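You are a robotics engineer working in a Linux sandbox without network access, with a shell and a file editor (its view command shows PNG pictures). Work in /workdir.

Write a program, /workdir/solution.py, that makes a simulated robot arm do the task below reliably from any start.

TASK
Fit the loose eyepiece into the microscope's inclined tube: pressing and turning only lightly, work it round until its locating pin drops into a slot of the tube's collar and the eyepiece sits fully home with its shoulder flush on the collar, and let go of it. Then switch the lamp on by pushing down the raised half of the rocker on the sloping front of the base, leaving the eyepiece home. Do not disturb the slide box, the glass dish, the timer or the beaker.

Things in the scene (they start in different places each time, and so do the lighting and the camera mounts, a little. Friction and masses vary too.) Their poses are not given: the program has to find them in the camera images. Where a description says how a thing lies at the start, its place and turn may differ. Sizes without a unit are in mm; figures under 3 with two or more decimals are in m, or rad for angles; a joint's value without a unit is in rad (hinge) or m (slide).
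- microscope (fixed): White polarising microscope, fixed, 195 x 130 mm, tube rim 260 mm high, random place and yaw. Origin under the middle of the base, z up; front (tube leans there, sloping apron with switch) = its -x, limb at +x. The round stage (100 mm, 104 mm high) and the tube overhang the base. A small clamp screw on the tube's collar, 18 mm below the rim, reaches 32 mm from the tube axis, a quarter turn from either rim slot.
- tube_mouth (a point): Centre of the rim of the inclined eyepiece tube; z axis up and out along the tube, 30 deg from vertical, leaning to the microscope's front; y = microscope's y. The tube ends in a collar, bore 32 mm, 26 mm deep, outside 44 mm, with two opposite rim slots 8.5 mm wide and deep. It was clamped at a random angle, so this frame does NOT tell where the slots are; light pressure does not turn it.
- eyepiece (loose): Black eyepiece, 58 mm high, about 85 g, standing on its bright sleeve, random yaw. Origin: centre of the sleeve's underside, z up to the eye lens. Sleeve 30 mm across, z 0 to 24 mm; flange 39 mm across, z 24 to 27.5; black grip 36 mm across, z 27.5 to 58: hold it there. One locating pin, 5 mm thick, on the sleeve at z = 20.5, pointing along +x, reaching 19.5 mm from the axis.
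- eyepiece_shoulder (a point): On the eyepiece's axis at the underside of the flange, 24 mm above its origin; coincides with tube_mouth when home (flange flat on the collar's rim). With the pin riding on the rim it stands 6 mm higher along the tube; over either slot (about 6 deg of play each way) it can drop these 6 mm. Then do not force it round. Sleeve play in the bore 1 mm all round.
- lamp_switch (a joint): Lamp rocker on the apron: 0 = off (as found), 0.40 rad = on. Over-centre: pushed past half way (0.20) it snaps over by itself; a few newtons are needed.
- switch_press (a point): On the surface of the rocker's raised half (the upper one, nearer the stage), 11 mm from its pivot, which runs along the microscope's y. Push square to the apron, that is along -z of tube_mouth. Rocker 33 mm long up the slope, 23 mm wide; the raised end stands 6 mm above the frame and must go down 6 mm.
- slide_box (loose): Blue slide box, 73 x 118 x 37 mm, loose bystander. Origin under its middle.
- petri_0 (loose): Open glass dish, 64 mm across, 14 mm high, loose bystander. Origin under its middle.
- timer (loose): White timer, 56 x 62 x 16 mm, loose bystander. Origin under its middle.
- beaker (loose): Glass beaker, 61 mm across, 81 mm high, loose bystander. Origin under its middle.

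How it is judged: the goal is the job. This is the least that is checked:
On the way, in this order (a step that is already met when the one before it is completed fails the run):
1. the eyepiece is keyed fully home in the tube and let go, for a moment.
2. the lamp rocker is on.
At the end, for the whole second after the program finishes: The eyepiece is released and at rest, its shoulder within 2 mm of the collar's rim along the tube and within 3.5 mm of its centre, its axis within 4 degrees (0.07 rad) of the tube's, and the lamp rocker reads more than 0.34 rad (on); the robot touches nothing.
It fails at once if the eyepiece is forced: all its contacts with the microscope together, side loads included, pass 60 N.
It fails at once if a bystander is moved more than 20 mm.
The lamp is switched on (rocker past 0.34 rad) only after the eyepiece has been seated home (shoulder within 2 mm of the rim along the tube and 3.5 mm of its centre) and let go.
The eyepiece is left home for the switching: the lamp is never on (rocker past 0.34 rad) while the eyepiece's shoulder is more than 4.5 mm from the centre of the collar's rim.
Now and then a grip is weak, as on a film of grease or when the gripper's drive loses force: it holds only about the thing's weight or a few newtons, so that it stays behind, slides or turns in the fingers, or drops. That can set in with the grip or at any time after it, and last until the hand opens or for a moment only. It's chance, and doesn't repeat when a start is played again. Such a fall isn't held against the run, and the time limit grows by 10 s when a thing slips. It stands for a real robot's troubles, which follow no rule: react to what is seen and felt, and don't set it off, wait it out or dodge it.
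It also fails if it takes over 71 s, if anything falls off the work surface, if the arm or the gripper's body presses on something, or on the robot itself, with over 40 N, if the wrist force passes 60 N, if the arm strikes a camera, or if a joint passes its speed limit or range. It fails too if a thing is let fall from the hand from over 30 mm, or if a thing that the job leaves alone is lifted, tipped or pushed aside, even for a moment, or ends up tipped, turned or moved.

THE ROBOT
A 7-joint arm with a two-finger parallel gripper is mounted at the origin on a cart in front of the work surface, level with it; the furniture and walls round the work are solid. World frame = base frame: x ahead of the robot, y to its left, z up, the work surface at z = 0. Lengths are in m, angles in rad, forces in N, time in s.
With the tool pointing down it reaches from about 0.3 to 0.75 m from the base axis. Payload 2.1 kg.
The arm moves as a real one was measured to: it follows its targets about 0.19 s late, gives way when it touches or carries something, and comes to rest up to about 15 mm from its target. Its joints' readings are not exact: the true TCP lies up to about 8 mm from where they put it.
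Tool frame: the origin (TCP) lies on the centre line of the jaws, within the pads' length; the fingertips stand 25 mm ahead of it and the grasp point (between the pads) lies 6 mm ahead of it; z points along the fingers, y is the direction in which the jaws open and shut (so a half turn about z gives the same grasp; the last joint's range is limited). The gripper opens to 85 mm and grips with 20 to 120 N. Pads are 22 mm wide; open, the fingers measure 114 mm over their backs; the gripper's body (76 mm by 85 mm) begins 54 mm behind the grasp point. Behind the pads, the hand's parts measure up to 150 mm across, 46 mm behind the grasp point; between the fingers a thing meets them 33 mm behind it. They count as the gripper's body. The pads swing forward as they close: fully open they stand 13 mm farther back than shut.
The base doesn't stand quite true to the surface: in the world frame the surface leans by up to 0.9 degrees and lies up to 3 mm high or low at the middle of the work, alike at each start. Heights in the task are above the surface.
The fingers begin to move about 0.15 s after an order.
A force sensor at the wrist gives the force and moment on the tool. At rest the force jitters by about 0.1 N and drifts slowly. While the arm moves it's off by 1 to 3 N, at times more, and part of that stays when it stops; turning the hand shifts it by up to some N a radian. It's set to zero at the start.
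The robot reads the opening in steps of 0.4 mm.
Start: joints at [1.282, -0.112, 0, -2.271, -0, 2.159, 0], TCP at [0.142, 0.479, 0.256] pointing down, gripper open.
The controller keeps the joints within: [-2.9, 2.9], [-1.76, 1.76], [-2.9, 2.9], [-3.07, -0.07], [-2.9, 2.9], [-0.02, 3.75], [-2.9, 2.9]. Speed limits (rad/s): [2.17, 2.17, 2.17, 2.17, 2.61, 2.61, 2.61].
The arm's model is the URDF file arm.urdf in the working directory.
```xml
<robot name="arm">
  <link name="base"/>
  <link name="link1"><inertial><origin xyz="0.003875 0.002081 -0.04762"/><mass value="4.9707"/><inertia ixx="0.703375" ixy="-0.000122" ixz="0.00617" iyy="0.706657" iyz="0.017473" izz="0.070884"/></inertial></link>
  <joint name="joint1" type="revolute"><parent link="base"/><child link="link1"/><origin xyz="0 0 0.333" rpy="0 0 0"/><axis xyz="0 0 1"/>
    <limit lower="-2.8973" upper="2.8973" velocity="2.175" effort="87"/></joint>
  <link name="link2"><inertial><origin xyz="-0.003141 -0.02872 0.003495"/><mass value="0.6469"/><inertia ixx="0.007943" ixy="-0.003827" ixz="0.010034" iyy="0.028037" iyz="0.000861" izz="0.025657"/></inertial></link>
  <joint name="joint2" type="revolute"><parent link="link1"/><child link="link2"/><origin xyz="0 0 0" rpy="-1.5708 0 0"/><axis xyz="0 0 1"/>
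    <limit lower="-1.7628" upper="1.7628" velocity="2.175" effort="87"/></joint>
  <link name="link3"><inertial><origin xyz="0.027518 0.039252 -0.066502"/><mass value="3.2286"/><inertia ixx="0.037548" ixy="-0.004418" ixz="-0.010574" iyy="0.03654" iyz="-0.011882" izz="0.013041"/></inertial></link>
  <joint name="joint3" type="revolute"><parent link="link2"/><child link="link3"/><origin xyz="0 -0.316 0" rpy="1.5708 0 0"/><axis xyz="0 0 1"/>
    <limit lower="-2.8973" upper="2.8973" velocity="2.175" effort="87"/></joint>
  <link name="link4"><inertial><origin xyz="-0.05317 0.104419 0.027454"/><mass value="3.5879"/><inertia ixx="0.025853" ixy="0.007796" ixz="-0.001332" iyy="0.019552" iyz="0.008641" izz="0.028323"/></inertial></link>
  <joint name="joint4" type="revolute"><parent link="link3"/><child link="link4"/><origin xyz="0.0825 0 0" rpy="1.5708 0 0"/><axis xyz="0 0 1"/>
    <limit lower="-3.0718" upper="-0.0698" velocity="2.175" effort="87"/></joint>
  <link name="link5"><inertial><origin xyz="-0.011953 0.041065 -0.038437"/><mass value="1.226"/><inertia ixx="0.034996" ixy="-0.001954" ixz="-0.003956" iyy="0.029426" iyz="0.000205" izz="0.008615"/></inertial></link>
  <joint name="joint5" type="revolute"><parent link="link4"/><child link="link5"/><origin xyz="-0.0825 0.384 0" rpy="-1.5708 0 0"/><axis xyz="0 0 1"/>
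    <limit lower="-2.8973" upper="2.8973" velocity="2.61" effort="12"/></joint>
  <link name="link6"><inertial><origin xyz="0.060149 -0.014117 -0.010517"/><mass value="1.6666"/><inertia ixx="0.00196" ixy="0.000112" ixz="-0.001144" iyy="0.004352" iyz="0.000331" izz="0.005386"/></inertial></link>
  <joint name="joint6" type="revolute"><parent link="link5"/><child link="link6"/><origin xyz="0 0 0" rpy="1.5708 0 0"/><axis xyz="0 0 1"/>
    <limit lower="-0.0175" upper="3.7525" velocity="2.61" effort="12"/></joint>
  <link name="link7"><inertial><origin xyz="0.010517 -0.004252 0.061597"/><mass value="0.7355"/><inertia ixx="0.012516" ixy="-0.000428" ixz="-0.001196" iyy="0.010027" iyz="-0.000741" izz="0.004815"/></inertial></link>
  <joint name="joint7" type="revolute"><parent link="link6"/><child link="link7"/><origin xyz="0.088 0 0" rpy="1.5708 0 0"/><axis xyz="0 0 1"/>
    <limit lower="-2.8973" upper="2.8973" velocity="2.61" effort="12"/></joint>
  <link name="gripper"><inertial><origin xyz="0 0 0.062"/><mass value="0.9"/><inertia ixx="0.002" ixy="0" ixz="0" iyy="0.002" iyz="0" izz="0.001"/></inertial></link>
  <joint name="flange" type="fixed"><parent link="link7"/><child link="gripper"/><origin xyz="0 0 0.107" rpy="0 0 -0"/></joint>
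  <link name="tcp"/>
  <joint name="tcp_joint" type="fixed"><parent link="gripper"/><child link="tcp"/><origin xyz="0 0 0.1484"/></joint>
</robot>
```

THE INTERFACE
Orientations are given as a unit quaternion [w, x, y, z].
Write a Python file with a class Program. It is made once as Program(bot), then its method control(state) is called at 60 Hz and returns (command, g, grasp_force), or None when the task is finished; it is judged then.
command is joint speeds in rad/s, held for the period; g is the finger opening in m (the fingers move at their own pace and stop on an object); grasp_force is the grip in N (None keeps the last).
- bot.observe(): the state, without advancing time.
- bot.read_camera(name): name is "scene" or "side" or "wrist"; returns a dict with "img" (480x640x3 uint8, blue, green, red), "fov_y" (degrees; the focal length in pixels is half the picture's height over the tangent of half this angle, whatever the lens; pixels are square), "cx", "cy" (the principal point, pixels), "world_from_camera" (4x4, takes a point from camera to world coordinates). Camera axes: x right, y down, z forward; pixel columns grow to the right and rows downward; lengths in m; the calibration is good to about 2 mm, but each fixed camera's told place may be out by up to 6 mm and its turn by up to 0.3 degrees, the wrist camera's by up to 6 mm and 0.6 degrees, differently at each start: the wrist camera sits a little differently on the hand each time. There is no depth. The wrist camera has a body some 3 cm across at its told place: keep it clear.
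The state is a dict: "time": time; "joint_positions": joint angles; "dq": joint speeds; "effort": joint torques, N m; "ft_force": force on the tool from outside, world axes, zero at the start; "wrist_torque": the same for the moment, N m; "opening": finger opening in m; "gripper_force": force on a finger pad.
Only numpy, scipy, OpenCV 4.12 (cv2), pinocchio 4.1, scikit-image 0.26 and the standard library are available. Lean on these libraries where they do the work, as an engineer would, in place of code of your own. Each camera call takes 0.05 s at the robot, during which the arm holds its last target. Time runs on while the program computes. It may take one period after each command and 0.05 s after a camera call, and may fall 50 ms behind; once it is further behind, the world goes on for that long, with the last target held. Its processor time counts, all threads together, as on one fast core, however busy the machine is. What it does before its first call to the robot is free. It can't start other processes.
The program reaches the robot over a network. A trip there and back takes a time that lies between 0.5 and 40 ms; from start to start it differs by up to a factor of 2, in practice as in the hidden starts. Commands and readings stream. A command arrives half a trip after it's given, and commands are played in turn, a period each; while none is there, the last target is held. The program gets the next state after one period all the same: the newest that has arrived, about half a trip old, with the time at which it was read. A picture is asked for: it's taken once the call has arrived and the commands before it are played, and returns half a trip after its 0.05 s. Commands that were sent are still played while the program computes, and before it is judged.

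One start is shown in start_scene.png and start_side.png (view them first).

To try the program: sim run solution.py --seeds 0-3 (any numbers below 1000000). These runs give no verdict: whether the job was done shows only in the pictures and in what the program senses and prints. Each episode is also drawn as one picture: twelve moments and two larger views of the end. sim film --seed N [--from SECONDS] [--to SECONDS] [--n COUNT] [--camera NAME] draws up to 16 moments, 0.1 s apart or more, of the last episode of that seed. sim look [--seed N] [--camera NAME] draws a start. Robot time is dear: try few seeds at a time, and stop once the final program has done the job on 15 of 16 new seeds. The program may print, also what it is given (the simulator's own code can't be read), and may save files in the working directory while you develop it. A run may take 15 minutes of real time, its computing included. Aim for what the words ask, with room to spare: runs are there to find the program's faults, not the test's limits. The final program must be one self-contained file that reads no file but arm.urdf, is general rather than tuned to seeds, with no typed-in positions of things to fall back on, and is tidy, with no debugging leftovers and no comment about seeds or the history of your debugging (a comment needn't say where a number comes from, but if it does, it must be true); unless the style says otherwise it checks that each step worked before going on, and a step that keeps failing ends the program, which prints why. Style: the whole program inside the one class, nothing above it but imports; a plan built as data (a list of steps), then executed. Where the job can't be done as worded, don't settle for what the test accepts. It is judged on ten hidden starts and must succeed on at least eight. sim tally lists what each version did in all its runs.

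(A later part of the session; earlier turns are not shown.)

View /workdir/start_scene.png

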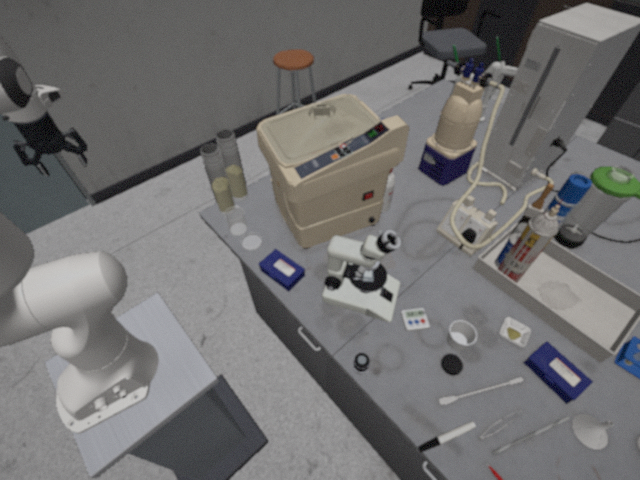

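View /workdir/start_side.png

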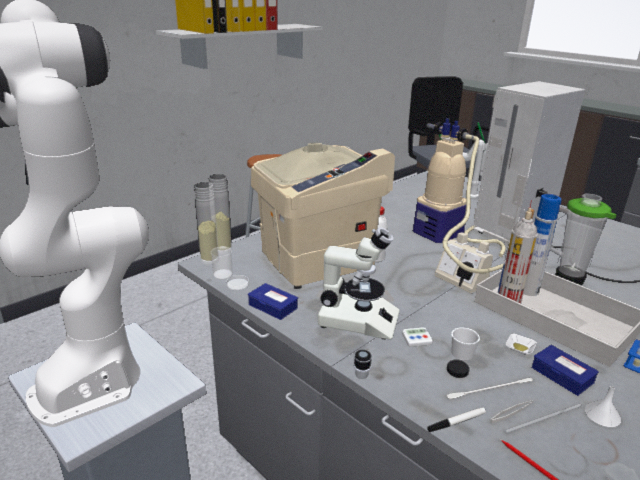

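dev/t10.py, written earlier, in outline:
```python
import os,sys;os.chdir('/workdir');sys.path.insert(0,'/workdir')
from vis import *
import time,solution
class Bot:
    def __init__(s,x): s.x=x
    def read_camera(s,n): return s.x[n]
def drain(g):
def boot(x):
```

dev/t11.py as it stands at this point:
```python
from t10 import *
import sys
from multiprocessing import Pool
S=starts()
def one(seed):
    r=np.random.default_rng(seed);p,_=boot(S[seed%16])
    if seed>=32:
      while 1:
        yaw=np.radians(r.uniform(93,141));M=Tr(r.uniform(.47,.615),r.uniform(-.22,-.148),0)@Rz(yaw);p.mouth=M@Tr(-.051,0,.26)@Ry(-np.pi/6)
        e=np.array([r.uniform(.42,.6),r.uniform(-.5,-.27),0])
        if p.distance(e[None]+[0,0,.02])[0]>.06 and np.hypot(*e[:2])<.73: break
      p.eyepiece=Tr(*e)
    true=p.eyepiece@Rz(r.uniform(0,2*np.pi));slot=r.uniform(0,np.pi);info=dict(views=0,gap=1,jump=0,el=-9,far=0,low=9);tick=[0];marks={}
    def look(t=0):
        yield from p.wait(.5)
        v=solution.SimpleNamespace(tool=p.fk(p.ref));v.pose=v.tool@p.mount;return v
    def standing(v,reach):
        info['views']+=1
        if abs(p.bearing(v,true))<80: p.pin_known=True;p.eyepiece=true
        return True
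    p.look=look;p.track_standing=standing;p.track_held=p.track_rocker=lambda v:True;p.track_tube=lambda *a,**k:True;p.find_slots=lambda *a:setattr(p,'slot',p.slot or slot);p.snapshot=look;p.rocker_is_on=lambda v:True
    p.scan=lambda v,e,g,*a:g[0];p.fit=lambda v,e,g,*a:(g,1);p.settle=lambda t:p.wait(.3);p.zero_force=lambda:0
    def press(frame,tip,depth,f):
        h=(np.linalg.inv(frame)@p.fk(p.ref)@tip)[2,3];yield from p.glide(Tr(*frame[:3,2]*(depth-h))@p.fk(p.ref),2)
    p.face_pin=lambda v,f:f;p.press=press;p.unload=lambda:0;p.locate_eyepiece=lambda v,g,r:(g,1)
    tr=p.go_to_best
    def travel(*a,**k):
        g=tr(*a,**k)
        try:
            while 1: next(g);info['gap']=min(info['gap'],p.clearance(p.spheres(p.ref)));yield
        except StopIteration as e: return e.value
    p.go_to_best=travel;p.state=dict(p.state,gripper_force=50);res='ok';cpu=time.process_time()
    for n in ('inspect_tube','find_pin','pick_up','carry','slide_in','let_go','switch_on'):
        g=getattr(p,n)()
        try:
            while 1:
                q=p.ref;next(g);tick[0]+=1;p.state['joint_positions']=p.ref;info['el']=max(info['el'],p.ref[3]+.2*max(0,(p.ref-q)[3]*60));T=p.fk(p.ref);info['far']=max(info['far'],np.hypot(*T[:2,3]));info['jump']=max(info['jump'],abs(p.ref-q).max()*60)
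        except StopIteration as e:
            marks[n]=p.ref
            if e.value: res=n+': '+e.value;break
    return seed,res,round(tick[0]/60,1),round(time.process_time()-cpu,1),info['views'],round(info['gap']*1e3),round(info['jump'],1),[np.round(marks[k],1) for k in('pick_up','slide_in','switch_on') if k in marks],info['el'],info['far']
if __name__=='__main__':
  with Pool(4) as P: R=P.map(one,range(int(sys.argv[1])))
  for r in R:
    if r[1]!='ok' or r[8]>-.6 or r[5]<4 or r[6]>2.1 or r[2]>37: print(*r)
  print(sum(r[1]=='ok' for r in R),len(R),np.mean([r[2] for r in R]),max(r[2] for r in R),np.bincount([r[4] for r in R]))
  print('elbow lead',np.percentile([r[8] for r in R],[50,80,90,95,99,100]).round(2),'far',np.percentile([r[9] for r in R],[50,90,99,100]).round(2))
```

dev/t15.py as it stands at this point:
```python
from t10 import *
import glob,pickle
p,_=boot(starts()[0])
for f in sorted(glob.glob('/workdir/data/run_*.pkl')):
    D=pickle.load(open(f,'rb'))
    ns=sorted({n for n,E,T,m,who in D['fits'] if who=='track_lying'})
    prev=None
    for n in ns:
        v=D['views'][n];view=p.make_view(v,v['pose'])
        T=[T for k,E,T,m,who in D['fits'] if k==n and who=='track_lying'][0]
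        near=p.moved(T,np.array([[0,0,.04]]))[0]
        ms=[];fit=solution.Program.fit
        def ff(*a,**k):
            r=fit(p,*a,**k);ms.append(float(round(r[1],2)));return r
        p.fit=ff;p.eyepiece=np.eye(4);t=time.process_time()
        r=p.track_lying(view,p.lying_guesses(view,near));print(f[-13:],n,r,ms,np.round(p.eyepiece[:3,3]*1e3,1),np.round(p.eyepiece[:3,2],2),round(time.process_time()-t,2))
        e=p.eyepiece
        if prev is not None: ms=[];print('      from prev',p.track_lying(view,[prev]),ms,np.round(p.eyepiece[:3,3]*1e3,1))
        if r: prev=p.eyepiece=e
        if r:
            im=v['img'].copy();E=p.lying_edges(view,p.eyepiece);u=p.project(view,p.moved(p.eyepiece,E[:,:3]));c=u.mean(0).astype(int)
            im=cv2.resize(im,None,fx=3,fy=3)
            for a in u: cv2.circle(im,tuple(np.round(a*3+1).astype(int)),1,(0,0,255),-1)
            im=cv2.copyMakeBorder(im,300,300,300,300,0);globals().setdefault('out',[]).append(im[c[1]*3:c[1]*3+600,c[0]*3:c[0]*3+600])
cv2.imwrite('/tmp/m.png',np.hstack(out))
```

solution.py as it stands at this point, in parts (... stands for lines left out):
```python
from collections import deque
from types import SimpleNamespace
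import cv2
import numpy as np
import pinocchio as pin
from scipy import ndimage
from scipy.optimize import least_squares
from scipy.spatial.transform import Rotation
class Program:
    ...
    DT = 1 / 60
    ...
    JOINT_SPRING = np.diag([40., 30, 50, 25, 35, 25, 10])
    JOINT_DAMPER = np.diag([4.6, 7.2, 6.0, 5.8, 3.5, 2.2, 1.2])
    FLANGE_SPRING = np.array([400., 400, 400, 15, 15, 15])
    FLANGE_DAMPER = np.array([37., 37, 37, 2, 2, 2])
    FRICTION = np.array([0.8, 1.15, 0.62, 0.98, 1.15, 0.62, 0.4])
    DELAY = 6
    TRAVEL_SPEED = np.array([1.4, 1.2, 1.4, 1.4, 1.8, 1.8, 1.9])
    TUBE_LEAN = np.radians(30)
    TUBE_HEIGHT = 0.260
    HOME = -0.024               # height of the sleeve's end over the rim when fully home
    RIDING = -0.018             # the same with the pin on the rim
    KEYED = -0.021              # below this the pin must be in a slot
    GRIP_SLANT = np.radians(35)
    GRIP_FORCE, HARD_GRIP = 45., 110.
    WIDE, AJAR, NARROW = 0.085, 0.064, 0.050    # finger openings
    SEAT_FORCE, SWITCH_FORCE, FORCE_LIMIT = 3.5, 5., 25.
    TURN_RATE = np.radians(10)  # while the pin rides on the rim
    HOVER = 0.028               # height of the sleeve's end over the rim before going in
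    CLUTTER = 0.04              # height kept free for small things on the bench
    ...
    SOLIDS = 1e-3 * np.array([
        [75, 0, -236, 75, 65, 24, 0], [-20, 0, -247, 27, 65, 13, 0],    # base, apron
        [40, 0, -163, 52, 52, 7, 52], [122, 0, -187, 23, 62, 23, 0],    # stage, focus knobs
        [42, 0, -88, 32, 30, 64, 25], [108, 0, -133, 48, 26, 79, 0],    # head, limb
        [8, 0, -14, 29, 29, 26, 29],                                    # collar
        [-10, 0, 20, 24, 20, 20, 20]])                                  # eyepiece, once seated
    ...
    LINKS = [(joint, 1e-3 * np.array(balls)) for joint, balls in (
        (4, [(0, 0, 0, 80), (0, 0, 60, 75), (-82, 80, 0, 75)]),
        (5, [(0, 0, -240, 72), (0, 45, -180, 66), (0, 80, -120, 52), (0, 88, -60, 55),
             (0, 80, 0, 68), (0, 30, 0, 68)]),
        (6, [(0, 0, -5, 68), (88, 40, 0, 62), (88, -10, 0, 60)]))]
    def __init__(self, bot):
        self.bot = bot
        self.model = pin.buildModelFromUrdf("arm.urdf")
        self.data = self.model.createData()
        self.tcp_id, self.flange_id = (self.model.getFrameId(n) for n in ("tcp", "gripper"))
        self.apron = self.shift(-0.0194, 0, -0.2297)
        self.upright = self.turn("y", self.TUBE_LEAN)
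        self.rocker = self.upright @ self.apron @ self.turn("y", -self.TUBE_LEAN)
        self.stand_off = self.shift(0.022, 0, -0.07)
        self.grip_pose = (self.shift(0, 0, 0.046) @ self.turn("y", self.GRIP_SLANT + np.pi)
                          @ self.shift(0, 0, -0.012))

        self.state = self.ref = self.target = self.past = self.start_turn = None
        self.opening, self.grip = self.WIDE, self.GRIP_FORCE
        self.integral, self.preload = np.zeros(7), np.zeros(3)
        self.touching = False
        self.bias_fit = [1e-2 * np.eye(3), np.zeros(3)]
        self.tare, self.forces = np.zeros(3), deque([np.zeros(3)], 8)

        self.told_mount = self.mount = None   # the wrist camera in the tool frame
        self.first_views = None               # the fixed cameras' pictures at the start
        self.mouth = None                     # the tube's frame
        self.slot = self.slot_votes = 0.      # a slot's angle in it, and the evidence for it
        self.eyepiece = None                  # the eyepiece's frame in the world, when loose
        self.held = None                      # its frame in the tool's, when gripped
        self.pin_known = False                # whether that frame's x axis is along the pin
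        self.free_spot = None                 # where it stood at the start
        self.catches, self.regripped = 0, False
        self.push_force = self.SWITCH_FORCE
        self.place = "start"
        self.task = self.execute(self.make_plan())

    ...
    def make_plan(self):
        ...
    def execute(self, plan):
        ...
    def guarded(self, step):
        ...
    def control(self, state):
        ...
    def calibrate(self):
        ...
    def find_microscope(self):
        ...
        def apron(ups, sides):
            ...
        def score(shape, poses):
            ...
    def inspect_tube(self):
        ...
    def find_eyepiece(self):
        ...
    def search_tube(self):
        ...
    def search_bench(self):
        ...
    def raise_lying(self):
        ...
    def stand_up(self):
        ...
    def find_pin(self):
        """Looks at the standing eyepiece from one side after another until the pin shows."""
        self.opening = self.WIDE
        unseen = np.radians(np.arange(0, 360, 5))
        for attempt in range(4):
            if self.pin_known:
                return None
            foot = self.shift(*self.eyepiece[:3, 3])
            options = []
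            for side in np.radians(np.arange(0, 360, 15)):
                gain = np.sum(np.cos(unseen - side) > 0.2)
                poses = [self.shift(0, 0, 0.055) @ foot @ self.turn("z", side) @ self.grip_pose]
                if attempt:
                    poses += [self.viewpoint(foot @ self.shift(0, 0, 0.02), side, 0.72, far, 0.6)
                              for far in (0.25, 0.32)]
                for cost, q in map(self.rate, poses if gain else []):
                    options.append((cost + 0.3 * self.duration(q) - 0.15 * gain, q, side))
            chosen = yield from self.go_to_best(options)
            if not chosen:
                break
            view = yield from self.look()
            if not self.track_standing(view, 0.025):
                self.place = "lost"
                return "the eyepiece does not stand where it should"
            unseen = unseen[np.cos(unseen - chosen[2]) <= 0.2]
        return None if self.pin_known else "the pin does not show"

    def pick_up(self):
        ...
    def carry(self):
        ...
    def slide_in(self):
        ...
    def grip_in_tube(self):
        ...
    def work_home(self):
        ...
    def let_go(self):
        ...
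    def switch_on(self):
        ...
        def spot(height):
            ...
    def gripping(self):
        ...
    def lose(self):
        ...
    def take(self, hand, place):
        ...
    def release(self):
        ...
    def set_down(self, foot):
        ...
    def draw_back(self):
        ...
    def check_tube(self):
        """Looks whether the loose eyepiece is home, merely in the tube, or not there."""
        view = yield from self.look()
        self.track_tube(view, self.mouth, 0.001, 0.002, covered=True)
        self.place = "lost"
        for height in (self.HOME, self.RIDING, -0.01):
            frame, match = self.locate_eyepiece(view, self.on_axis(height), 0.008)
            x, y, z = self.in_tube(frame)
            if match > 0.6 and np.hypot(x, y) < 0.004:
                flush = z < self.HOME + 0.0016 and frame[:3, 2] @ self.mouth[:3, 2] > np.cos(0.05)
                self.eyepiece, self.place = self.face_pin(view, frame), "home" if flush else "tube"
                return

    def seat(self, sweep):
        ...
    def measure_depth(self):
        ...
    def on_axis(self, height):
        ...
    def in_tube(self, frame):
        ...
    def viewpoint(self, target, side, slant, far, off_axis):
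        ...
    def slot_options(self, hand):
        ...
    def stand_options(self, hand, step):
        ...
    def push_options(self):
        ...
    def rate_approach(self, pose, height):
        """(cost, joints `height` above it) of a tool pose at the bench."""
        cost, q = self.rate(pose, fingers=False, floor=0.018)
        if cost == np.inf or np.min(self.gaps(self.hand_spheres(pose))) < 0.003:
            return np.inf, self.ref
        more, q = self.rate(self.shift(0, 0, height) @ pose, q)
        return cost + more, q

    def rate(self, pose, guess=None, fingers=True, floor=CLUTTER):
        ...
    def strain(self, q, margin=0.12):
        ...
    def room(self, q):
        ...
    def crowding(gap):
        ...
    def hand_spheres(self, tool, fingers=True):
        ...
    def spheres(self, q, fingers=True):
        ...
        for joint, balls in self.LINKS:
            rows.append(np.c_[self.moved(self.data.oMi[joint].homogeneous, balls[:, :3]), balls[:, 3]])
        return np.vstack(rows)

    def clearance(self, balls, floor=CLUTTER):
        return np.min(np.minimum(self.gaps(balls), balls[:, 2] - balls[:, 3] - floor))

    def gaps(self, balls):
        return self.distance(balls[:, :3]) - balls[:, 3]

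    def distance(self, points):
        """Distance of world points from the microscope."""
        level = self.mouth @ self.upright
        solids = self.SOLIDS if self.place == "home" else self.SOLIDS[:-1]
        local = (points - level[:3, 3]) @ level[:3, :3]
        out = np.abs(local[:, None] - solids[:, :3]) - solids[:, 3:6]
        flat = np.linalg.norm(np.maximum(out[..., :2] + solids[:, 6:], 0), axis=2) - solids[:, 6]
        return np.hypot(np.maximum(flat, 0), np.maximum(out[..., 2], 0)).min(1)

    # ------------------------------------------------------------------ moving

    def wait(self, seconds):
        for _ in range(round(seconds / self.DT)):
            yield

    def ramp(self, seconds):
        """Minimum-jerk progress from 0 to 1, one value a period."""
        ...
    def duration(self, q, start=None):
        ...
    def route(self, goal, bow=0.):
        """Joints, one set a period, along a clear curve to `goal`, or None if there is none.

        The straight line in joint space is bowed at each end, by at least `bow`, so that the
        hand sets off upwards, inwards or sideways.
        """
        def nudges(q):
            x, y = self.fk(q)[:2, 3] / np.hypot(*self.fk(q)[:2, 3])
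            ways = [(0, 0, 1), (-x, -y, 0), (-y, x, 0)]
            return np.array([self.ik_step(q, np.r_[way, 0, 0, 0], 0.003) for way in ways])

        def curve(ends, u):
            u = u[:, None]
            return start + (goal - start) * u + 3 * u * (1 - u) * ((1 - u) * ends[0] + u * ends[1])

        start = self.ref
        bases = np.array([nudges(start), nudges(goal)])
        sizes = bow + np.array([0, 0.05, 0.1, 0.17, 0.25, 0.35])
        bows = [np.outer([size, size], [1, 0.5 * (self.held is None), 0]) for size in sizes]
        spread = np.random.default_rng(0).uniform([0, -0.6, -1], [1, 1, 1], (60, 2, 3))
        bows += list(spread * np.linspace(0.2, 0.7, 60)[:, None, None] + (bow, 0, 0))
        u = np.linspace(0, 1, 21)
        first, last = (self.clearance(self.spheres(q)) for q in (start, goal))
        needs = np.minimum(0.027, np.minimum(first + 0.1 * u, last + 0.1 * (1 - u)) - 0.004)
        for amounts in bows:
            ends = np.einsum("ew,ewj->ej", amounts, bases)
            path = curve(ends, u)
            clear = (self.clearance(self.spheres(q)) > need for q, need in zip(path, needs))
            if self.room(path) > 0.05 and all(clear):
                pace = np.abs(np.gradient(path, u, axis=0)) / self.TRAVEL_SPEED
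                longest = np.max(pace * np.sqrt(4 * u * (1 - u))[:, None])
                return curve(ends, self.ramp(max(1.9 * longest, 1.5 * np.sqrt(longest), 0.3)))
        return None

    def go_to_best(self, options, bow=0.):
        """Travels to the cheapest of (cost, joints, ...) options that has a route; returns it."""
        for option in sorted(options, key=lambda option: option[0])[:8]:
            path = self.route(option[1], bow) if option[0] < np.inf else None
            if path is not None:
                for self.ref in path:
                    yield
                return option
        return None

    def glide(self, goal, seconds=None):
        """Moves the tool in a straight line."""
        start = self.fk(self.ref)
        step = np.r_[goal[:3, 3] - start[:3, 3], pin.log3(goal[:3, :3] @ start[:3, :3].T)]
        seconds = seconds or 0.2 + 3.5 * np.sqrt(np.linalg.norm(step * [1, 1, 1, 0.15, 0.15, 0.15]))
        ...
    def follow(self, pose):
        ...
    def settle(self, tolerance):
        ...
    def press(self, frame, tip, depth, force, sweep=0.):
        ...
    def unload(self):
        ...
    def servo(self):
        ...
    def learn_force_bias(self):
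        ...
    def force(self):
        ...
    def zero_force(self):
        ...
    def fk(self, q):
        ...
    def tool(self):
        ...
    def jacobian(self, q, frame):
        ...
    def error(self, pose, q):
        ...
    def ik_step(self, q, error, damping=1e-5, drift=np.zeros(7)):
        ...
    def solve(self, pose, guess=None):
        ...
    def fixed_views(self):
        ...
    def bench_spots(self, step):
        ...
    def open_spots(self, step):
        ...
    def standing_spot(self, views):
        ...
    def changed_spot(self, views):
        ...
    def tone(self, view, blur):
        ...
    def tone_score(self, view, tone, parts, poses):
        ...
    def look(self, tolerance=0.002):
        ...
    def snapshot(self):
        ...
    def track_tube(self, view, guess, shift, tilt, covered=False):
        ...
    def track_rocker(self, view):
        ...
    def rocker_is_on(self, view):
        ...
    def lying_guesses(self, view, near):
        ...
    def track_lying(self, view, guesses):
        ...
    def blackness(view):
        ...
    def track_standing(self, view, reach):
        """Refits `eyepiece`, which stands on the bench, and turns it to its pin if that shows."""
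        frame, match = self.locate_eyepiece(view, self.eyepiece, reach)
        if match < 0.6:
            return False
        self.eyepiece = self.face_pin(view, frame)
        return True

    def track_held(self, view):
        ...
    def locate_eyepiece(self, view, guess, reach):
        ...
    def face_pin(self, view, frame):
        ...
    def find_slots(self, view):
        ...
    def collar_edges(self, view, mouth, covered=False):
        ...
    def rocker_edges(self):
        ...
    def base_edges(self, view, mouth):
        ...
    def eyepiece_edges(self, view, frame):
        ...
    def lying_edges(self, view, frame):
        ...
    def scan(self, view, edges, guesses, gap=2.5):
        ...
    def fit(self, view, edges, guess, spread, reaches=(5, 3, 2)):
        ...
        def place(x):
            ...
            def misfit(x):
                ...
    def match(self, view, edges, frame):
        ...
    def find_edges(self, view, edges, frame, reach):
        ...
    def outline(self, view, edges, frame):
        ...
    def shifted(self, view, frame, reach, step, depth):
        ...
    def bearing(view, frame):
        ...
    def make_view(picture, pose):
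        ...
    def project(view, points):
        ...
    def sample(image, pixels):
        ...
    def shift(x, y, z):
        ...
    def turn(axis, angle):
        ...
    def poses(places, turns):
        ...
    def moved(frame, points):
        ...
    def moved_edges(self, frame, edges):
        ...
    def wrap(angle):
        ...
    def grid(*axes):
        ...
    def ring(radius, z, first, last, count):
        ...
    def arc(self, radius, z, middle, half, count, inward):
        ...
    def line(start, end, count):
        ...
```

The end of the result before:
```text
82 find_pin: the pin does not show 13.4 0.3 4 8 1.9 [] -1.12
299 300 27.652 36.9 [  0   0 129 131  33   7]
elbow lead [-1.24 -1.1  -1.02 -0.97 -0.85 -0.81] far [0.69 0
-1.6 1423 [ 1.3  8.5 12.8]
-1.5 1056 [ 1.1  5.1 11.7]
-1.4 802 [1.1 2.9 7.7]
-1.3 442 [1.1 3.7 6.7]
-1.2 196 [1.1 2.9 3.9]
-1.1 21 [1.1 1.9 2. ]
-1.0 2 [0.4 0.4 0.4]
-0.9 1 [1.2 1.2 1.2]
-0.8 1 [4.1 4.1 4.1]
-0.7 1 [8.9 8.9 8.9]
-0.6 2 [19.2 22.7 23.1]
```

```bash
cd /workdir/dev; python3 - <<'E'
exec(open('/workdir/dev/ed.py').read())
rep('''        hand sets off upwards, inwards or sideways.
''','''        hand sets off upwards, inwards or sideways. It must not stretch the elbow, as the arm
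        then follows badly.
''')
rep('''            if self.room(path) > 0.05 and all(clear):''','''            bent = path[:, 3].max() < max(-1.1, start[3] + 0.1, goal[3] + 0.1)
            if bent and self.room(path) > 0.05 and all(clear):''')
rep('''        """Travels to the cheapest of (cost, joints, ...) options that has a route; returns it."""
        for option in sorted(options, key=lambda option: option[0])[:8]:
            path = self.route(option[1], bow) if option[0] < np.inf else None
            if path is not None:
                for self.ref in path:
                    yield
                return option
''','''        """Travels to the cheapest of (cost, joints, ...) options that has a route; returns it.
        A goal is shunned if the way to one like it was cut short before."""
        def cost(option):
            return option[0] + 5 * sum(np.abs(option[1] - goal).max() < 0.5 for goal in self.unreached)

        for option in sorted(options, key=cost)[:12]:
            path = self.route(option[1], bow) if option[0] < np.inf else None
            if path is not None:
                self.unreached.append(option[1])
                for self.ref in path:
                    yield
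                self.unreached.pop()
                return option
''')
rep('''        self.catches, self.regripped = 0, False
''','''        self.unreached = []                   # goals of journeys that were cut short
        self.catches, self.regripped = 0, False
''')
save()
E
OPENBLAS_NUM_THREADS=1 python3 - <<'E'
from t10 import *
D=pickle.load(open('/workdir/data/run_751755163.pkl','rb'));p,_=boot(starts()[0]);p.mouth=D['log'][-1]['mouth']
E=[T for n,_,T,m,w in D['fits'] if w=='locate_eyepiece'][0];print(p.mouth[:3,3],np.degrees(np.arctan2(-p.mouth[0,1],p.mouth[1,1])),E[:3,3],p.distance(E[None,:3,3]+[0,0,.02]))
pickle.dump((p.mouth,E),open('/workdir/data/s104.pk','wb'))
for x in starts():
    p,_=boot(x);print(p.distance(p.eyepiece[None,:3,3]+[0,0,.02]).round(3),end=' ')
E
```

```text
Traceback (most recent call last):
  File "<stdin>", line 1, in <module>
  File "/workdir/dev/t10.py", line 2, in <module>
    from vis import *
ModuleNotFoundError: No module named 'vis'
```

```bash
cd /workdir/dev; PYTHONPATH=/workdir/dev OPENBLAS_NUM_THREADS=1 python3 - <<'E'
from t10 import *
D=pickle.load(open('/workdir/data/run_751755163.pkl','rb'));p,_=boot(starts()[0]);p.mouth=D['log'][-1]['mouth']
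E=[T for n,_,T,m,w in D['fits'] if w=='locate_eyepiece'][0];print(p.mouth[:3,3],np.degrees(np.arctan2(-p.mouth[0,1],p.mouth[1,1])),E[:3,3],p.distance(E[None,:3,3]+[0,0,.02]))
pickle.dump((p.mouth,E),open('/workdir/data/s104.pk','wb'))
for x in starts():
    p,_=boot(x);print(p.distance(p.eyepiece[None,:3,3]+[0,0,.02]).round(3),end=' ')
E
```

```text
Traceback (most recent call last):
  File "<stdin>", line 1, in <module>
  File "/workdir/dev/t10.py", line 2, in <module>
    from vis import *
  File "/workdir/dev/vis.py", line 1, in <module>
    from common import *
  File "/workdir/dev/common.py", line 1, in <module>
    import cv2,numpy as np,pickle,glob
ModuleNotFoundError: No module named 'cv2'
```

```bash
cd /workdir/dev; cat > t16.py <<'E'
from t10 import *
D=pickle.load(open('/workdir/data/run_751755163.pkl','rb'));p,_=boot(starts()[0]);p.mouth=D['log'][-1]['mouth']
E=[T for n,_,T,m,w in D['fits'] if w=='locate_eyepiece'][0];print(p.mouth[:3,3],np.degrees(np.arctan2(-p.mouth[0,1],p.mouth[1,1])),E[:3,3],p.distance(E[None,:3,3]+[0,0,.02]))
pickle.dump((p.mouth,E),open('/workdir/data/s104.pk','wb'))
for x in starts():
    p,_=boot(x);print(p.distance(p.eyepiece[None,:3,3]+[0,0,.02]).round(3),end=' ')
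E
OPENBLAS_NUM_THREADS=1 python3 t16.py
```

```text
[ 0.6085 -0.2363  0.2583] 99.2380961163724 [ 0.612  -0.3409 -0.0018] [0.0553]
[0.099] [0.179] [0.068] [0.191] [0.059] [0.16] [0.097] [0.081] [0.174] [0.194] [0.073] [0.108] [0.175] [0.181] [0.227] [0.145]
```

```bash
cd /workdir/dev; python3 - <<'E'
s=open('t11.py').read()
s=s.replace("e=np.array([r.uniform(.42,.6),r.uniform(-.5,-.27),0])","e=np.array([r.uniform(.41,.63),r.uniform(-.5,-.25),0])")
s=s.replace("if p.distance(e[None]+[0,0,.02])[0]>.06 and","if .045<p.distance(e[None]+[0,0,.02])[0]<(.075 if seed%2 else 1) and")
s=s.replace("      p.eyepiece=Tr(*e)\n","      p.eyepiece=Tr(*e)\n    if 32<=seed<56: p.mouth,E=pickle.load(open('/workdir/data/s104.pk','rb'));p.eyepiece=Tr(*E[:2,3],0)\n")
s=s.replace("info['el'],info['far']","info['el'],info['far'],p.eyepiece[:2,3].round(2),p.mouth[:2,3].round(2),p.distance(true[None,:3,3]+[0,0,.02]).round(3)")
s=s.replace("print(*r)","print(*r[:7],*r[10:])")
open('t11.py','w').write(s)
E
time OPENBLAS_NUM_THREADS=1 python3 t11.py 500
```

```text
113 find_pin: the pin does not show 11.4 0.2 3 26 1.9 [ 0.42 -0.26] [ 0.55 -0.24] [0.05]
154 find_pin: the pin does not show 13.3 0.1 4 17 1.9 [ 0.45 -0.27] [ 0.59 -0.25] [0.066]
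179 find_pin: the pin does not show 16.6 0.3 4 8 1.9 [ 0.43 -0.27] [ 0.56 -0.25] [0.06]
195 find_pin: the pin does not show 12.1 0.3 4 30 1.9 [ 0.54 -0.34] [ 0.5  -0.22] [0.074]
338 find_pin: the pin does not show 11.8 0.1 4 25 1.9 [ 0.54 -0.28] [ 0.64 -0.22] [0.048]
357 find_pin: the pin does not show 13.3 0.2 4 25 1.9 [ 0.49 -0.25] [ 0.62 -0.22] [0.067]
393 ok 39.4 0.6 5 6 1.9 [ 0.55 -0.22] [ 0.56 -0.23] [0.066]
494 500 27.7024 39.4 [  0   0 238 190  62  10]
elbow lead [-1.24 -1.1  -1.01 -0.92 -0.76 -0.69] far [0.69 0.73 0.77 0.79]

real	1m36.910s
user	6m4.493s
sys	0m12.852s
```

```bash
cd /workdir/dev; python3 - <<'E'
exec(open('/workdir/dev/ed.py').read())
rep('''        """Looks at the standing eyepiece from one side after another until the pin shows."""''','''        """Looks at the standing eyepiece from one side after another until the pin shows, or
        until only a narrow sector that no view reaches is left for it."""''')
rep('''        return None if self.pin_known else "the pin does not show"
''','''        if not self.pin_known:
            middle = np.sum(np.exp(1j * unseen)) / max(len(unseen), 1)
            if abs(middle) < 0.85:
                return "the pin does not show"
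            self.eyepiece = self.shift(*self.eyepiece[:3, 3]) @ self.turn("z", np.angle(middle))
''')
save()
s=open('t11.py').read()
s=s.replace("            marks[n]=p.ref\n","            marks[n]=p.ref\n            if n=='find_pin' and not p.pin_known: print('guessed',seed,np.degrees(np.arccos(p.eyepiece[:3,0]@true[:3,0])).round(),flush=True)\n")
open('t11.py','w').write(s)
E
time OPENBLAS_NUM_THREADS=1 python3 t11.py 900
```

```text
guessed 179 12.0
guessed 195 6.0
guessed 154 2.0
guessed 113 17.0
guessed 357 4.0
guessed 338 14.0
guessed 677 9.0
guessed 741 1.0
guessed 785 5.0
guessed 849 3.0
179 ok 40.4 0.6 5 7 1.9 [ 0.55 -0.24] [ 0.56 -0.25] [0.06]
393 ok 39.4 0.6 5 6 1.9 [ 0.55 -0.22] [ 0.56 -0.23] [0.066]
667 ok 34.3 0.6 4 3 1.9 [ 0.51 -0.18] [ 0.51 -0.19] [0.064]
849 ok 41.5 0.4 5 8 1.9 [ 0.55 -0.23] [ 0.55 -0.24] [0.064]
900 900 27.993222222222222 41.5 [  0   0 419 358  96  27]
elbow lead [-1.24 -1.1  -1.02 -0.95 -0.83 -0.69] far [0.69 0.73 0.77 0.79]

real	2m42.724s
user	10m15.133s
sys	0m15.829s
```

```bash
cd /workdir/dev; cat > t17.py <<'E'
from t10 import *
x=starts()[0];ims=[]
for n in('scene','side'):
    im=cv2.resize(x[n]['img'],None,fx=2,fy=2,interpolation=cv2.INTER_CUBIC);T=np.linalg.inv(x[n]['world_from_camera'])
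    for a in np.arange(.4,1.01,.1):
        for b in np.arange(-.8,.31,.1):
            u=pj(K(x[n]),T,np.array([[a,b,0]]))[0]*2+.5;cv2.circle(im,tuple(u.astype(int)),2,(0,0,255),-1)
            if round(b*10)%2==0 and round(a*10)%2==0: cv2.putText(im,'%.1f,%.1f'%(a,b),tuple(u.astype(int)+3),0,.4,(0,255,255),1)
    ims.append(im)
cv2.imwrite('/tmp/m.png',np.vstack(ims))
E
python3 t17.py
```

View /tmp/m.png

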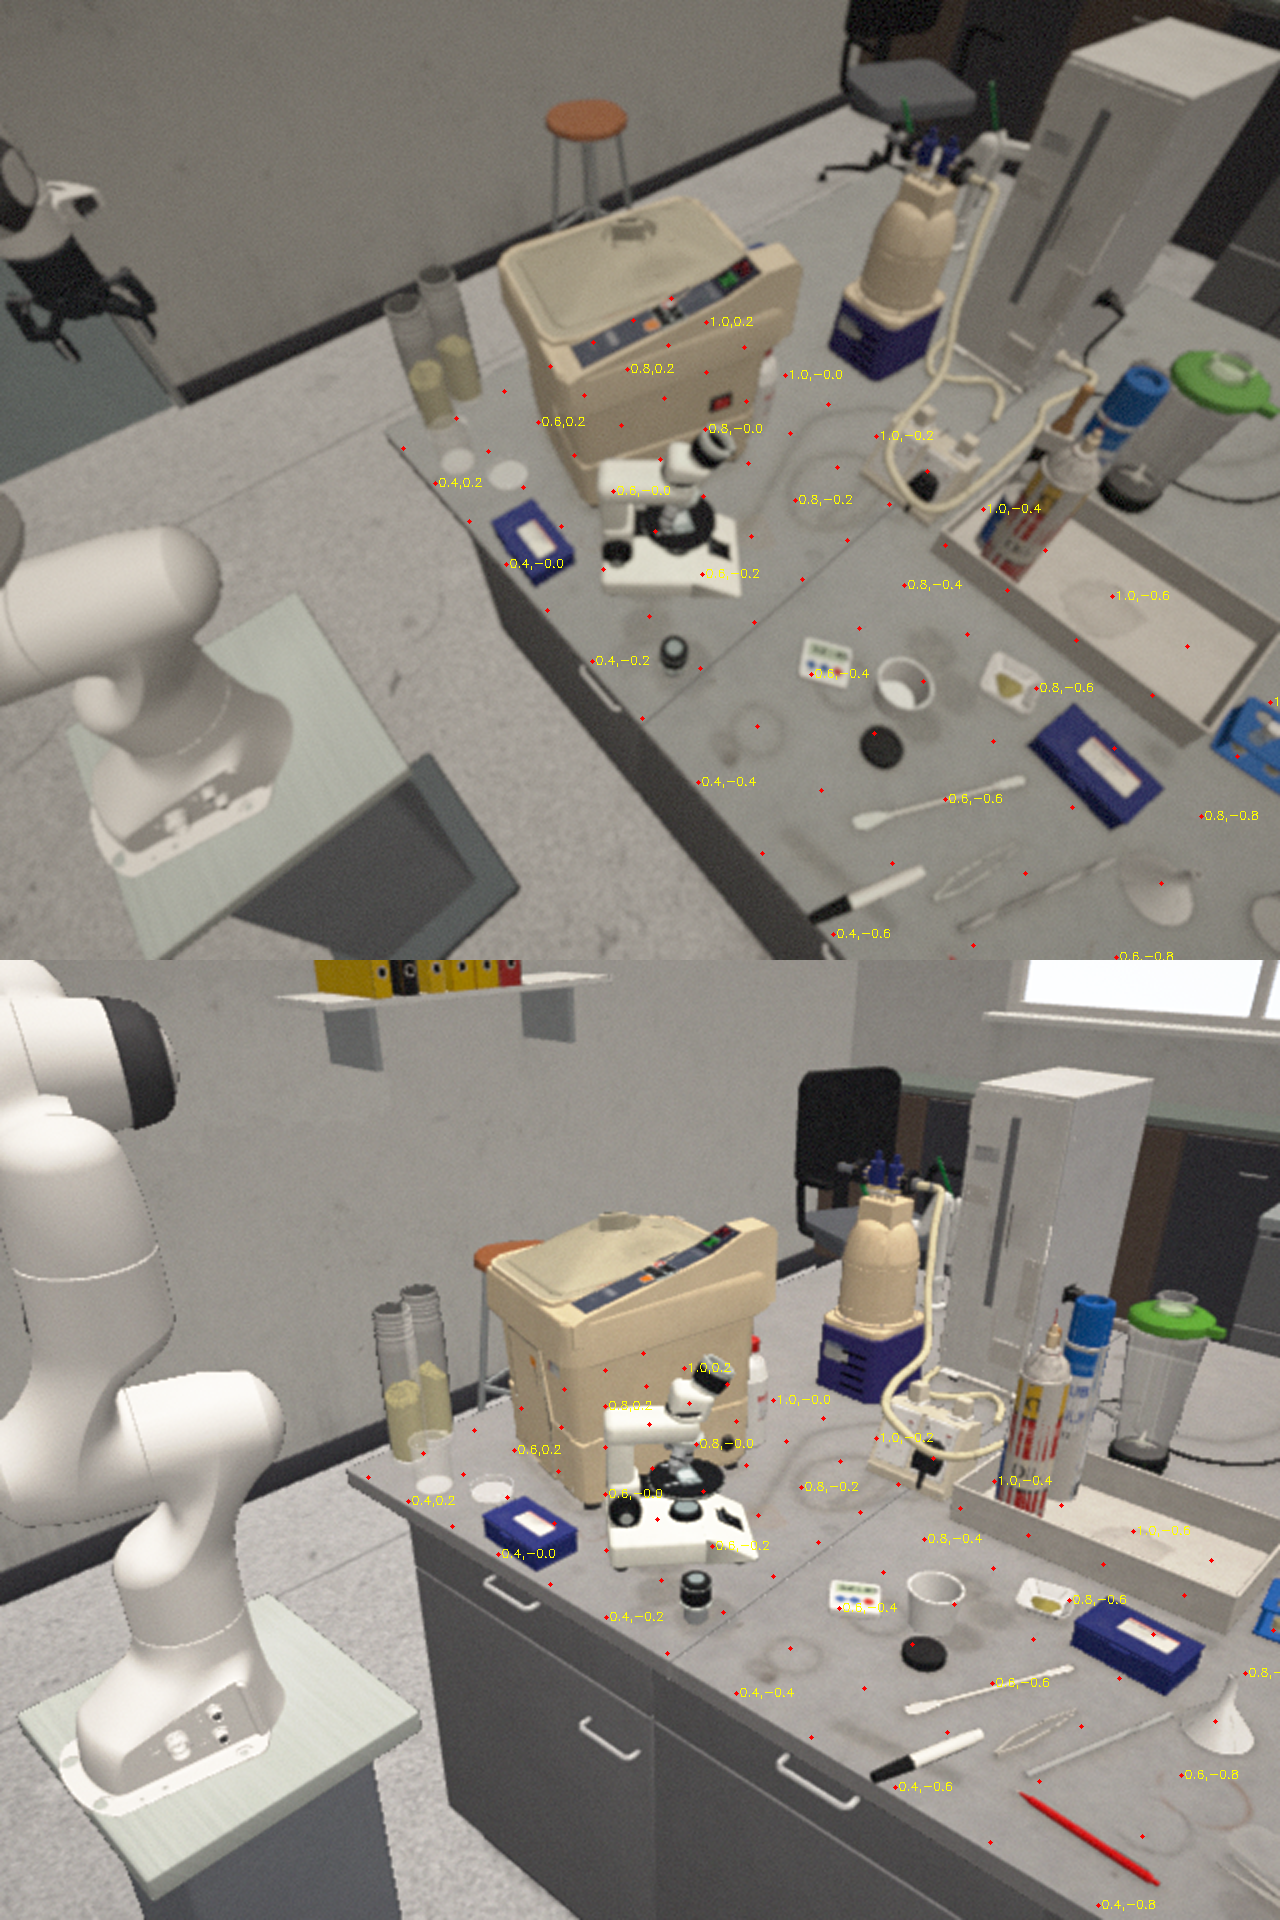

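```bash
cd /workdir/dev; cat > t18.py <<'E'
from t10 import *
x=starts()[0]
P=[K(x[n])@np.linalg.inv(x[n]['world_from_camera'])[:3] for n in('scene','side')]
for a,b in [((568,375),(578,1325)),((800,255),(776,1228)),((500,262),(488,1270)),((625,228),(612,1218)),((436,272),(420,1292)),((403,302),(388,1308)),((906,682),(936,1586))]:
    X=cv2.triangulatePoints(*P,np.array(a,float)/2,(np.array(b,float)-[0,960])/2).ravel();print((X[:3]/X[3]).round(3))
E
python3 t18.py
```

```text
[ 0.544 -0.017  0.285]
[ 0.86  -0.089  0.348]
[0.618 0.249 0.277]
[0.722 0.092 0.36 ]
[0.56  0.345 0.237]
[0.483 0.312 0.242]
[ 0.659 -0.491  0.045]
```

```bash
cd /workdir/dev; python3 - <<'E'
s=open('t11.py').read()
s=s.replace("def one(seed):","""def furn(B):
    u=np.array([.316,-.072]);u/=np.linalg.norm(u);v=np.array([-u[1],u[0]]);d=B[:,:2]-[.544,-.017];a,b=d@u,d@v
    top=.29+.25*np.clip(a,0,.32)
    g1=np.sqrt(np.maximum(0,abs(a-.16)-.17)**2+np.maximum(0,abs(b-.135)-.145)**2+np.maximum(0,B[:,2]-top)**2)-B[:,3]
    cyl=lambda x,y,r,h:np.hypot(np.maximum(0,np.hypot(B[:,0]-x,B[:,1]-y)-r),np.maximum(0,B[:,2]-h))-B[:,3]
    return np.array([g1.min(),min(cyl(.56,.345,.035,.245).min(),cyl(.483,.312,.035,.245).min()),cyl(.655,-.49,.035,.06).min()])
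def one(seed):""")
s=s.replace("low=9)","low=np.ones(3),who=['']*3)")
s=s.replace("info['el']=max(","G=furn(p.spheres(p.ref)) if tick[0]%3==0 else info['low'];info['who']=[n if a<b else w for a,b,w in zip(G,info['low'],info['who'])];info['low']=np.minimum(G,info['low']);info['el']=max(")
s=s.replace("[0,0,.02]).round(3)\nif","[0,0,.02]).round(3),info['low'].round(3),info['who']\nif")
s=s.replace("if r[1]!='ok' or","if r[1]!='ok' or r[13].min()<.01 or")
s+="  print(np.percentile([r[13] for r in R],[0,1,5,50],axis=0))\n"
open('t19.py','w').write(s)
E
time OPENBLAS_NUM_THREADS=1 python3 t19.py 400
```

```text
guessed 154 2.0
guessed 179 12.0
guessed 113 17.0
guessed 195 6.0
guessed 357 4.0
guessed 338 14.0
78 ok 23.1 0.5 2 6 1.7 [ 0.62 -0.22] [ 0.62 -0.23] [0.109] [0.098 0.15  0.006] ['inspect_tube', 'inspect_tube', 'pick_up']
93 ok 30.0 0.5 3 9 1.9 [ 0.53 -0.22] [ 0.53 -0.23] [0.075] [-0.001  0.149  0.078] ['pick_up', 'inspect_tube', 'find_pin']
131 ok 29.9 0.9 3 6 1.9 [ 0.48 -0.21] [ 0.49 -0.22] [0.045] [-0.014  0.149  0.11 ] ['pick_up', 'inspect_tube', 'find_pin']
134 ok 23.2 0.5 2 7 1.7 [ 0.57 -0.21] [ 0.58 -0.21] [0.131] [0.093 0.15  0.008] ['inspect_tube', 'inspect_tube', 'pick_up']
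142 ok 29.1 0.7 4 9 1.9 [ 0.49 -0.21] [ 0.49 -0.22] [0.076] [-0.013  0.156  0.092] ['pick_up', 'inspect_tube', 'find_pin']
178 ok 24.9 0.6 2 9 1.9 [ 0.5  -0.25] [ 0.51 -0.26] [0.129] [0.115 0.145 0.005] ['inspect_tube', 'inspect_tube', 'pick_up']
179 ok 40.4 0.8 5 7 1.9 [ 0.55 -0.24] [ 0.56 -0.25] [0.06] [0.099 0.146 0.083] ['inspect_tube', 'inspect_tube', 'switch_on']
183 ok 33.0 0.7 3 5 1.9 [ 0.55 -0.18] [ 0.56 -0.19] [0.056] [-0.026  0.151  0.079] ['find_pin', 'inspect_tube', 'switch_on']
207 ok 30.0 0.6 3 8 1.9 [ 0.52 -0.2 ] [ 0.52 -0.21] [0.051] [-0.049  0.151  0.127] ['pick_up', 'inspect_tube', 'switch_on']
229 ok 29.1 0.8 3 9 1.9 [ 0.49 -0.21] [ 0.49 -0.22] [0.051] [-0.05   0.148  0.124] ['pick_up', 'inspect_tube', 'find_pin']
231 ok 34.6 0.9 4 8 1.9 [ 0.49 -0.19] [ 0.49 -0.2 ] [0.053] [-0.005  0.152  0.132] ['find_pin', 'inspect_tube', 'find_pin']
265 ok 28.8 0.5 3 9 1.9 [ 0.5 -0.2] [ 0.5  -0.21] [0.059] [0.002 0.151 0.108] ['pick_up', 'inspect_tube', 'find_pin']
284 ok 31.4 0.7 3 9 1.9 [ 0.59 -0.19] [ 0.59 -0.2 ] [0.118] [0.066 0.151 0.009] ['find_pin', 'inspect_tube', 'pick_up']
326 ok 25.8 0.6 2 7 1.9 [ 0.55 -0.2 ] [ 0.55 -0.21] [0.14] [0.114 0.157 0.004] ['inspect_tube', 'inspect_tube', 'pick_up']
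369 ok 35.5 1.0 4 5 1.9 [ 0.52 -0.22] [ 0.52 -0.24] [0.048] [-0.01   0.148  0.041] ['find_pin', 'inspect_tube', 'pick_up']
379 ok 30.3 0.6 3 6 1.9 [ 0.48 -0.21] [ 0.48 -0.22] [0.075] [-0.019  0.157  0.097] ['pick_up', 'inspect_tube', 'find_pin']
380 ok 30.4 0.8 3 7 1.9 [ 0.48 -0.21] [ 0.49 -0.22] [0.092] [0.005 0.151 0.078] ['pick_up', 'inspect_tube', 'find_pin']
383 ok 29.0 0.9 3 9 1.9 [ 0.53 -0.2 ] [ 0.54 -0.21] [0.055] [0.008 0.15  0.103] ['pick_up', 'inspect_tube', 'find_pin']
393 ok 39.4 0.6 5 6 1.9 [ 0.55 -0.22] [ 0.56 -0.23] [0.066] [0.094 0.149 0.071] ['inspect_tube', 'inspect_tube', 'switch_on']
400 400 28.0315 40.4 [  0   0 188 152  47  13]
elbow lead [-1.24 -1.09 -1.01 -0.92 -0.71 -0.69] far [0.69 0.73 0.77 0.79]
[[-0.05    0.144   0.004 ]
 [-0.014   0.145   0.009 ]
 [ 0.0377  0.146   0.03  ]
 [ 0.097   0.15    0.07  ]]

real	1m28.322s
user	5m31.248s
sys	0m11.032s
```

```bash
cd /workdir/dev; python3 - <<'E'
exec(open('/workdir/dev/ed.py').read())
rep('''        return np.min(np.minimum(self.gaps(balls), balls[:, 2] - balls[:, 3] - floor))
''','''        """The spheres' least gap to the microscope, to the space behind it and to `floor`."""
        centres = balls[:, :3]
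        return np.min([self.distance(centres), self.distance_behind(centres), centres[:, 2] - floor]
                      - balls[:, 3])
''')
rep('''    def gaps(self, balls):
        return self.distance(balls[:, :3]) - balls[:, 3]

''','')
rep('''        if cost == np.inf or np.min(self.gaps(self.hand_spheres(pose))) < 0.003:''','''        if cost == np.inf or self.clearance(self.hand_spheres(pose), -np.inf) < 0.003:''')
rep('''    # ------------------------------------------------------------------ moving
''','''    def distance_behind(self, points):
        """Distance from the space on the limb's side of the microscope. The job never needs it
        and the cameras see it badly, so it counts as filled with tall apparatus."""
        level = self.mouth @ self.upright
        limb = level[:2, 0] @ (1, 1j)
        middle = level[:2, 3] @ (1, 1j) + 0.051 * limb
        local = (points[:, :2] @ (1, 1j) - middle) * abs(middle) / middle
        aside = local.imag * np.sign((limb / middle).imag)
        return np.linalg.norm(np.maximum([-0.09 - local.real, 0.12 - aside, points[:, 2] - 0.31], 0), axis=0)

    # ------------------------------------------------------------------ moving
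''')
save()
E
grep -n 'gaps' ../solution.py; time OPENBLAS_NUM_THREADS=1 python3 t19.py 800
```

```text
1152:        """Sets `slot` to where, in all looks so far, the rim's bright face ends beside two gaps."""
guessed 154 2.0
guessed 113 17.0
guessed 179 12.0
guessed 195 6.0
guessed 357 4.0
guessed 338 14.0
guessed 405 111.0
guessed 471 103.0
guessed 546 126.0
guessed 496 30.0
guessed 677 9.0
guessed 741 1.0
guessed 785 5.0
78 ok 23.1 0.6 2 6 1.7 [ 0.62 -0.22] [ 0.62 -0.23] [0.109] [0.098 0.15  0.006] ['inspect_tube', 'inspect_tube', 'pick_up']
134 ok 23.2 0.4 2 7 1.7 [ 0.57 -0.21] [ 0.58 -0.21] [0.131] [0.093 0.15  0.008] ['inspect_tube', 'inspect_tube', 'pick_up']
139 ok 41.9 0.8 5 9 1.9 [ 0.57 -0.25] [ 0.57 -0.26] [0.073] [0.076 0.146 0.071] ['find_pin', 'inspect_tube', 'switch_on']
178 ok 24.9 0.3 2 9 1.9 [ 0.5  -0.25] [ 0.51 -0.26] [0.129] [0.115 0.145 0.005] ['inspect_tube', 'inspect_tube', 'pick_up']
179 ok 40.4 0.5 5 7 1.9 [ 0.55 -0.24] [ 0.56 -0.25] [0.06] [0.099 0.146 0.083] ['inspect_tube', 'inspect_tube', 'switch_on']
284 ok 31.4 0.4 3 9 1.9 [ 0.59 -0.19] [ 0.59 -0.2 ] [0.118] [0.066 0.151 0.009] ['find_pin', 'inspect_tube', 'pick_up']
326 ok 25.8 0.6 2 7 1.9 [ 0.55 -0.2 ] [ 0.55 -0.21] [0.14] [0.114 0.157 0.004] ['inspect_tube', 'inspect_tube', 'pick_up']
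393 ok 39.4 0.8 5 6 1.9 [ 0.55 -0.22] [ 0.56 -0.23] [0.066] [0.094 0.149 0.071] ['inspect_tube', 'inspect_tube', 'switch_on']
405 find_pin: the pin does not show 14.3 0.5 4 16 1.9 [ 0.61 -0.31] [ 0.52 -0.22] [0.048] [0.045 0.155 0.093] ['find_pin', 'inspect_tube', 'find_pin']
471 find_pin: the pin does not show 9.7 0.2 4 13 1.6 [ 0.62 -0.3 ] [ 0.49 -0.26] [0.054] [0.12  0.145 0.076] ['inspect_tube', 'inspect_tube', 'find_pin']
496 find_pin: the pin does not show 9.6 0.2 4 30 1.9 [ 0.63 -0.3 ] [ 0.55 -0.23] [0.049] [0.094 0.148 0.075] ['inspect_tube', 'inspect_tube', 'find_pin']
546 find_pin: the pin does not show 9.9 0.2 4 30 1.8 [ 0.63 -0.28] [ 0.55 -0.22] [0.049] [0.1   0.149 0.087] ['inspect_tube', 'inspect_tube', 'find_pin']
648 ok 31.1 0.8 3 9 1.9 [ 0.54 -0.19] [ 0.55 -0.2 ] [0.151] [0.097 0.15  0.005] ['find_pin', 'inspect_tube', 'pick_up']
667 ok 34.3 0.6 4 3 1.9 [ 0.51 -0.18] [ 0.51 -0.19] [0.064] [0.095 0.151 0.085] ['inspect_tube', 'inspect_tube', 'switch_on']
713 ok 37.8 0.9 5 9 1.9 [ 0.49 -0.24] [ 0.5  -0.26] [0.048] [0.084 0.147 0.068] ['find_pin', 'inspect_tube', 'find_pin']
796 800 28.025375 41.9 [  0   0 378 302  93  27]
elbow lead [-1.24 -1.1  -1.01 -0.94 -0.79 -0.69] far [0.69 0.74 0.77 0.79]
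[[0.02   0.144  0.004 ]
 [0.038  0.145  0.015 ]
 [0.058  0.1459 0.029 ]
 [0.097  0.15   0.07  ]]

real	2m59.160s
user	10m51.948s
sys	0m16.942s
```

```bash
cd /workdir; python3 - <<'E'
exec(open('/workdir/dev/ed.py').read())
rep('if abs(middle) < 0.85:','if abs(middle) < 0.6:')
rep('until only a narrow sector that no view reaches is left for it."""','until one sector that no view reaches is left for it: then its middle is taken."""')
save()
E
awk 'length>110' solution.py; md5sum solution.py; sim run solution.py --seeds 104 | grep -v drawn;  sim run solution.py --seeds 200-205 | grep -v -e 'e: done' -e printed -e drawn -e 'a: done'
```

```text
53d89794876812614f43cd3447f90de0  solution.py
seed 104: ran (33.75 s, 0.52 s of it while the program computed)
  peaks (forces smoothed over 0.04 s; joint_speed as a share of its limit): {'wrist_N': 7.37, 'joint_speed': 0.72}
  printed:
      0.0 s  calibrate the wrist camera: done
      0.1 s  find the microscope: done
      2.8 s  inspect the tube: done
      2.9 s  find the eyepiece: done
      8.9 s  find the pin: done
     15.6 s  pick it up: done
     18.3 s  carry it to the tube: done
     23.5 s  slide it in: done
     23.5 s  work it home: done
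     24.9 s  let go: done
     32.4 s  switch the lamp on: done
1 run
seed 200: ran (44.53 s, 1.14 s of it while the program computed)
  peaks (forces smoothed over 0.04 s; joint_speed as a share of its limit): {'wrist_N': 7.35, 'joint_speed': 0.72}
     13.5 s  find the pin: the pin does not show
     19.9 s  find the pin: the pin does not show
     26.9 s  find the pin: done
     30.7 s  pick it up: done
     35.7 s  slide it in: done
     37.2 s  let go: done
     43.2 s  switch the lamp on: done
seed 201: ran (27.48 s, 0.47 s of it while the program computed)
  peaks (forces smoothed over 0.04 s; joint_speed as a share of its limit): {'wrist_N': 8.6, 'joint_speed': 0.72}
      8.2 s  find the pin: done
     12.4 s  pick it up: done
     17.9 s  slide it in: done
     19.4 s  let go: done
     26.2 s  switch the lamp on: done
seed 202: ran (30.89 s, 0.47 s of it while the program computed)
  peaks (forces smoothed over 0.04 s; joint_speed as a share of its limit): {'wrist_N': 7.91, 'joint_speed': 0.72}
      9.5 s  find the pin: done
     15.0 s  pick it up: done
     20.9 s  slide it in: done
     22.3 s  let go: done
     29.6 s  switch the lamp on: done
seed 203: ran (26.21 s, 0.37 s of it while the program computed)
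  peaks (forces smoothed over 0.04 s; joint_speed as a share of its limit): {'wrist_N': 7.25, 'joint_speed': 0.72}
      4.3 s  find the pin: done
      8.4 s  pick it up: done
     16.7 s  slide it in: done
     18.1 s  let go: done
     24.9 s  switch the lamp on: done
seed 204: ran (21.44 s, 0.37 s of it while the program computed)
  peaks (forces smoothed over 0.04 s; joint_speed as a share of its limit): {'wrist_N': 7.4, 'joint_speed': 0.63}
      4.2 s  find the pin: done
      7.6 s  pick it up: done
     12.5 s  slide it in: done
     14.0 s  let go: done
     20.1 s  switch the lamp on: done
seed 205: ran (40.38 s, 0.6 s of it while the program computed)
  peaks (forces smoothed over 0.04 s; joint_speed as a share of its limit): {'wrist_N': 7.63, 'joint_speed': 0.72}
     11.8 s  find the pin: done
     15.6 s  pick it up: done
     21.6 s  slide it in: done
     31.6 s  let go: done
     39.1 s  switch the lamp on: done
6 run
```

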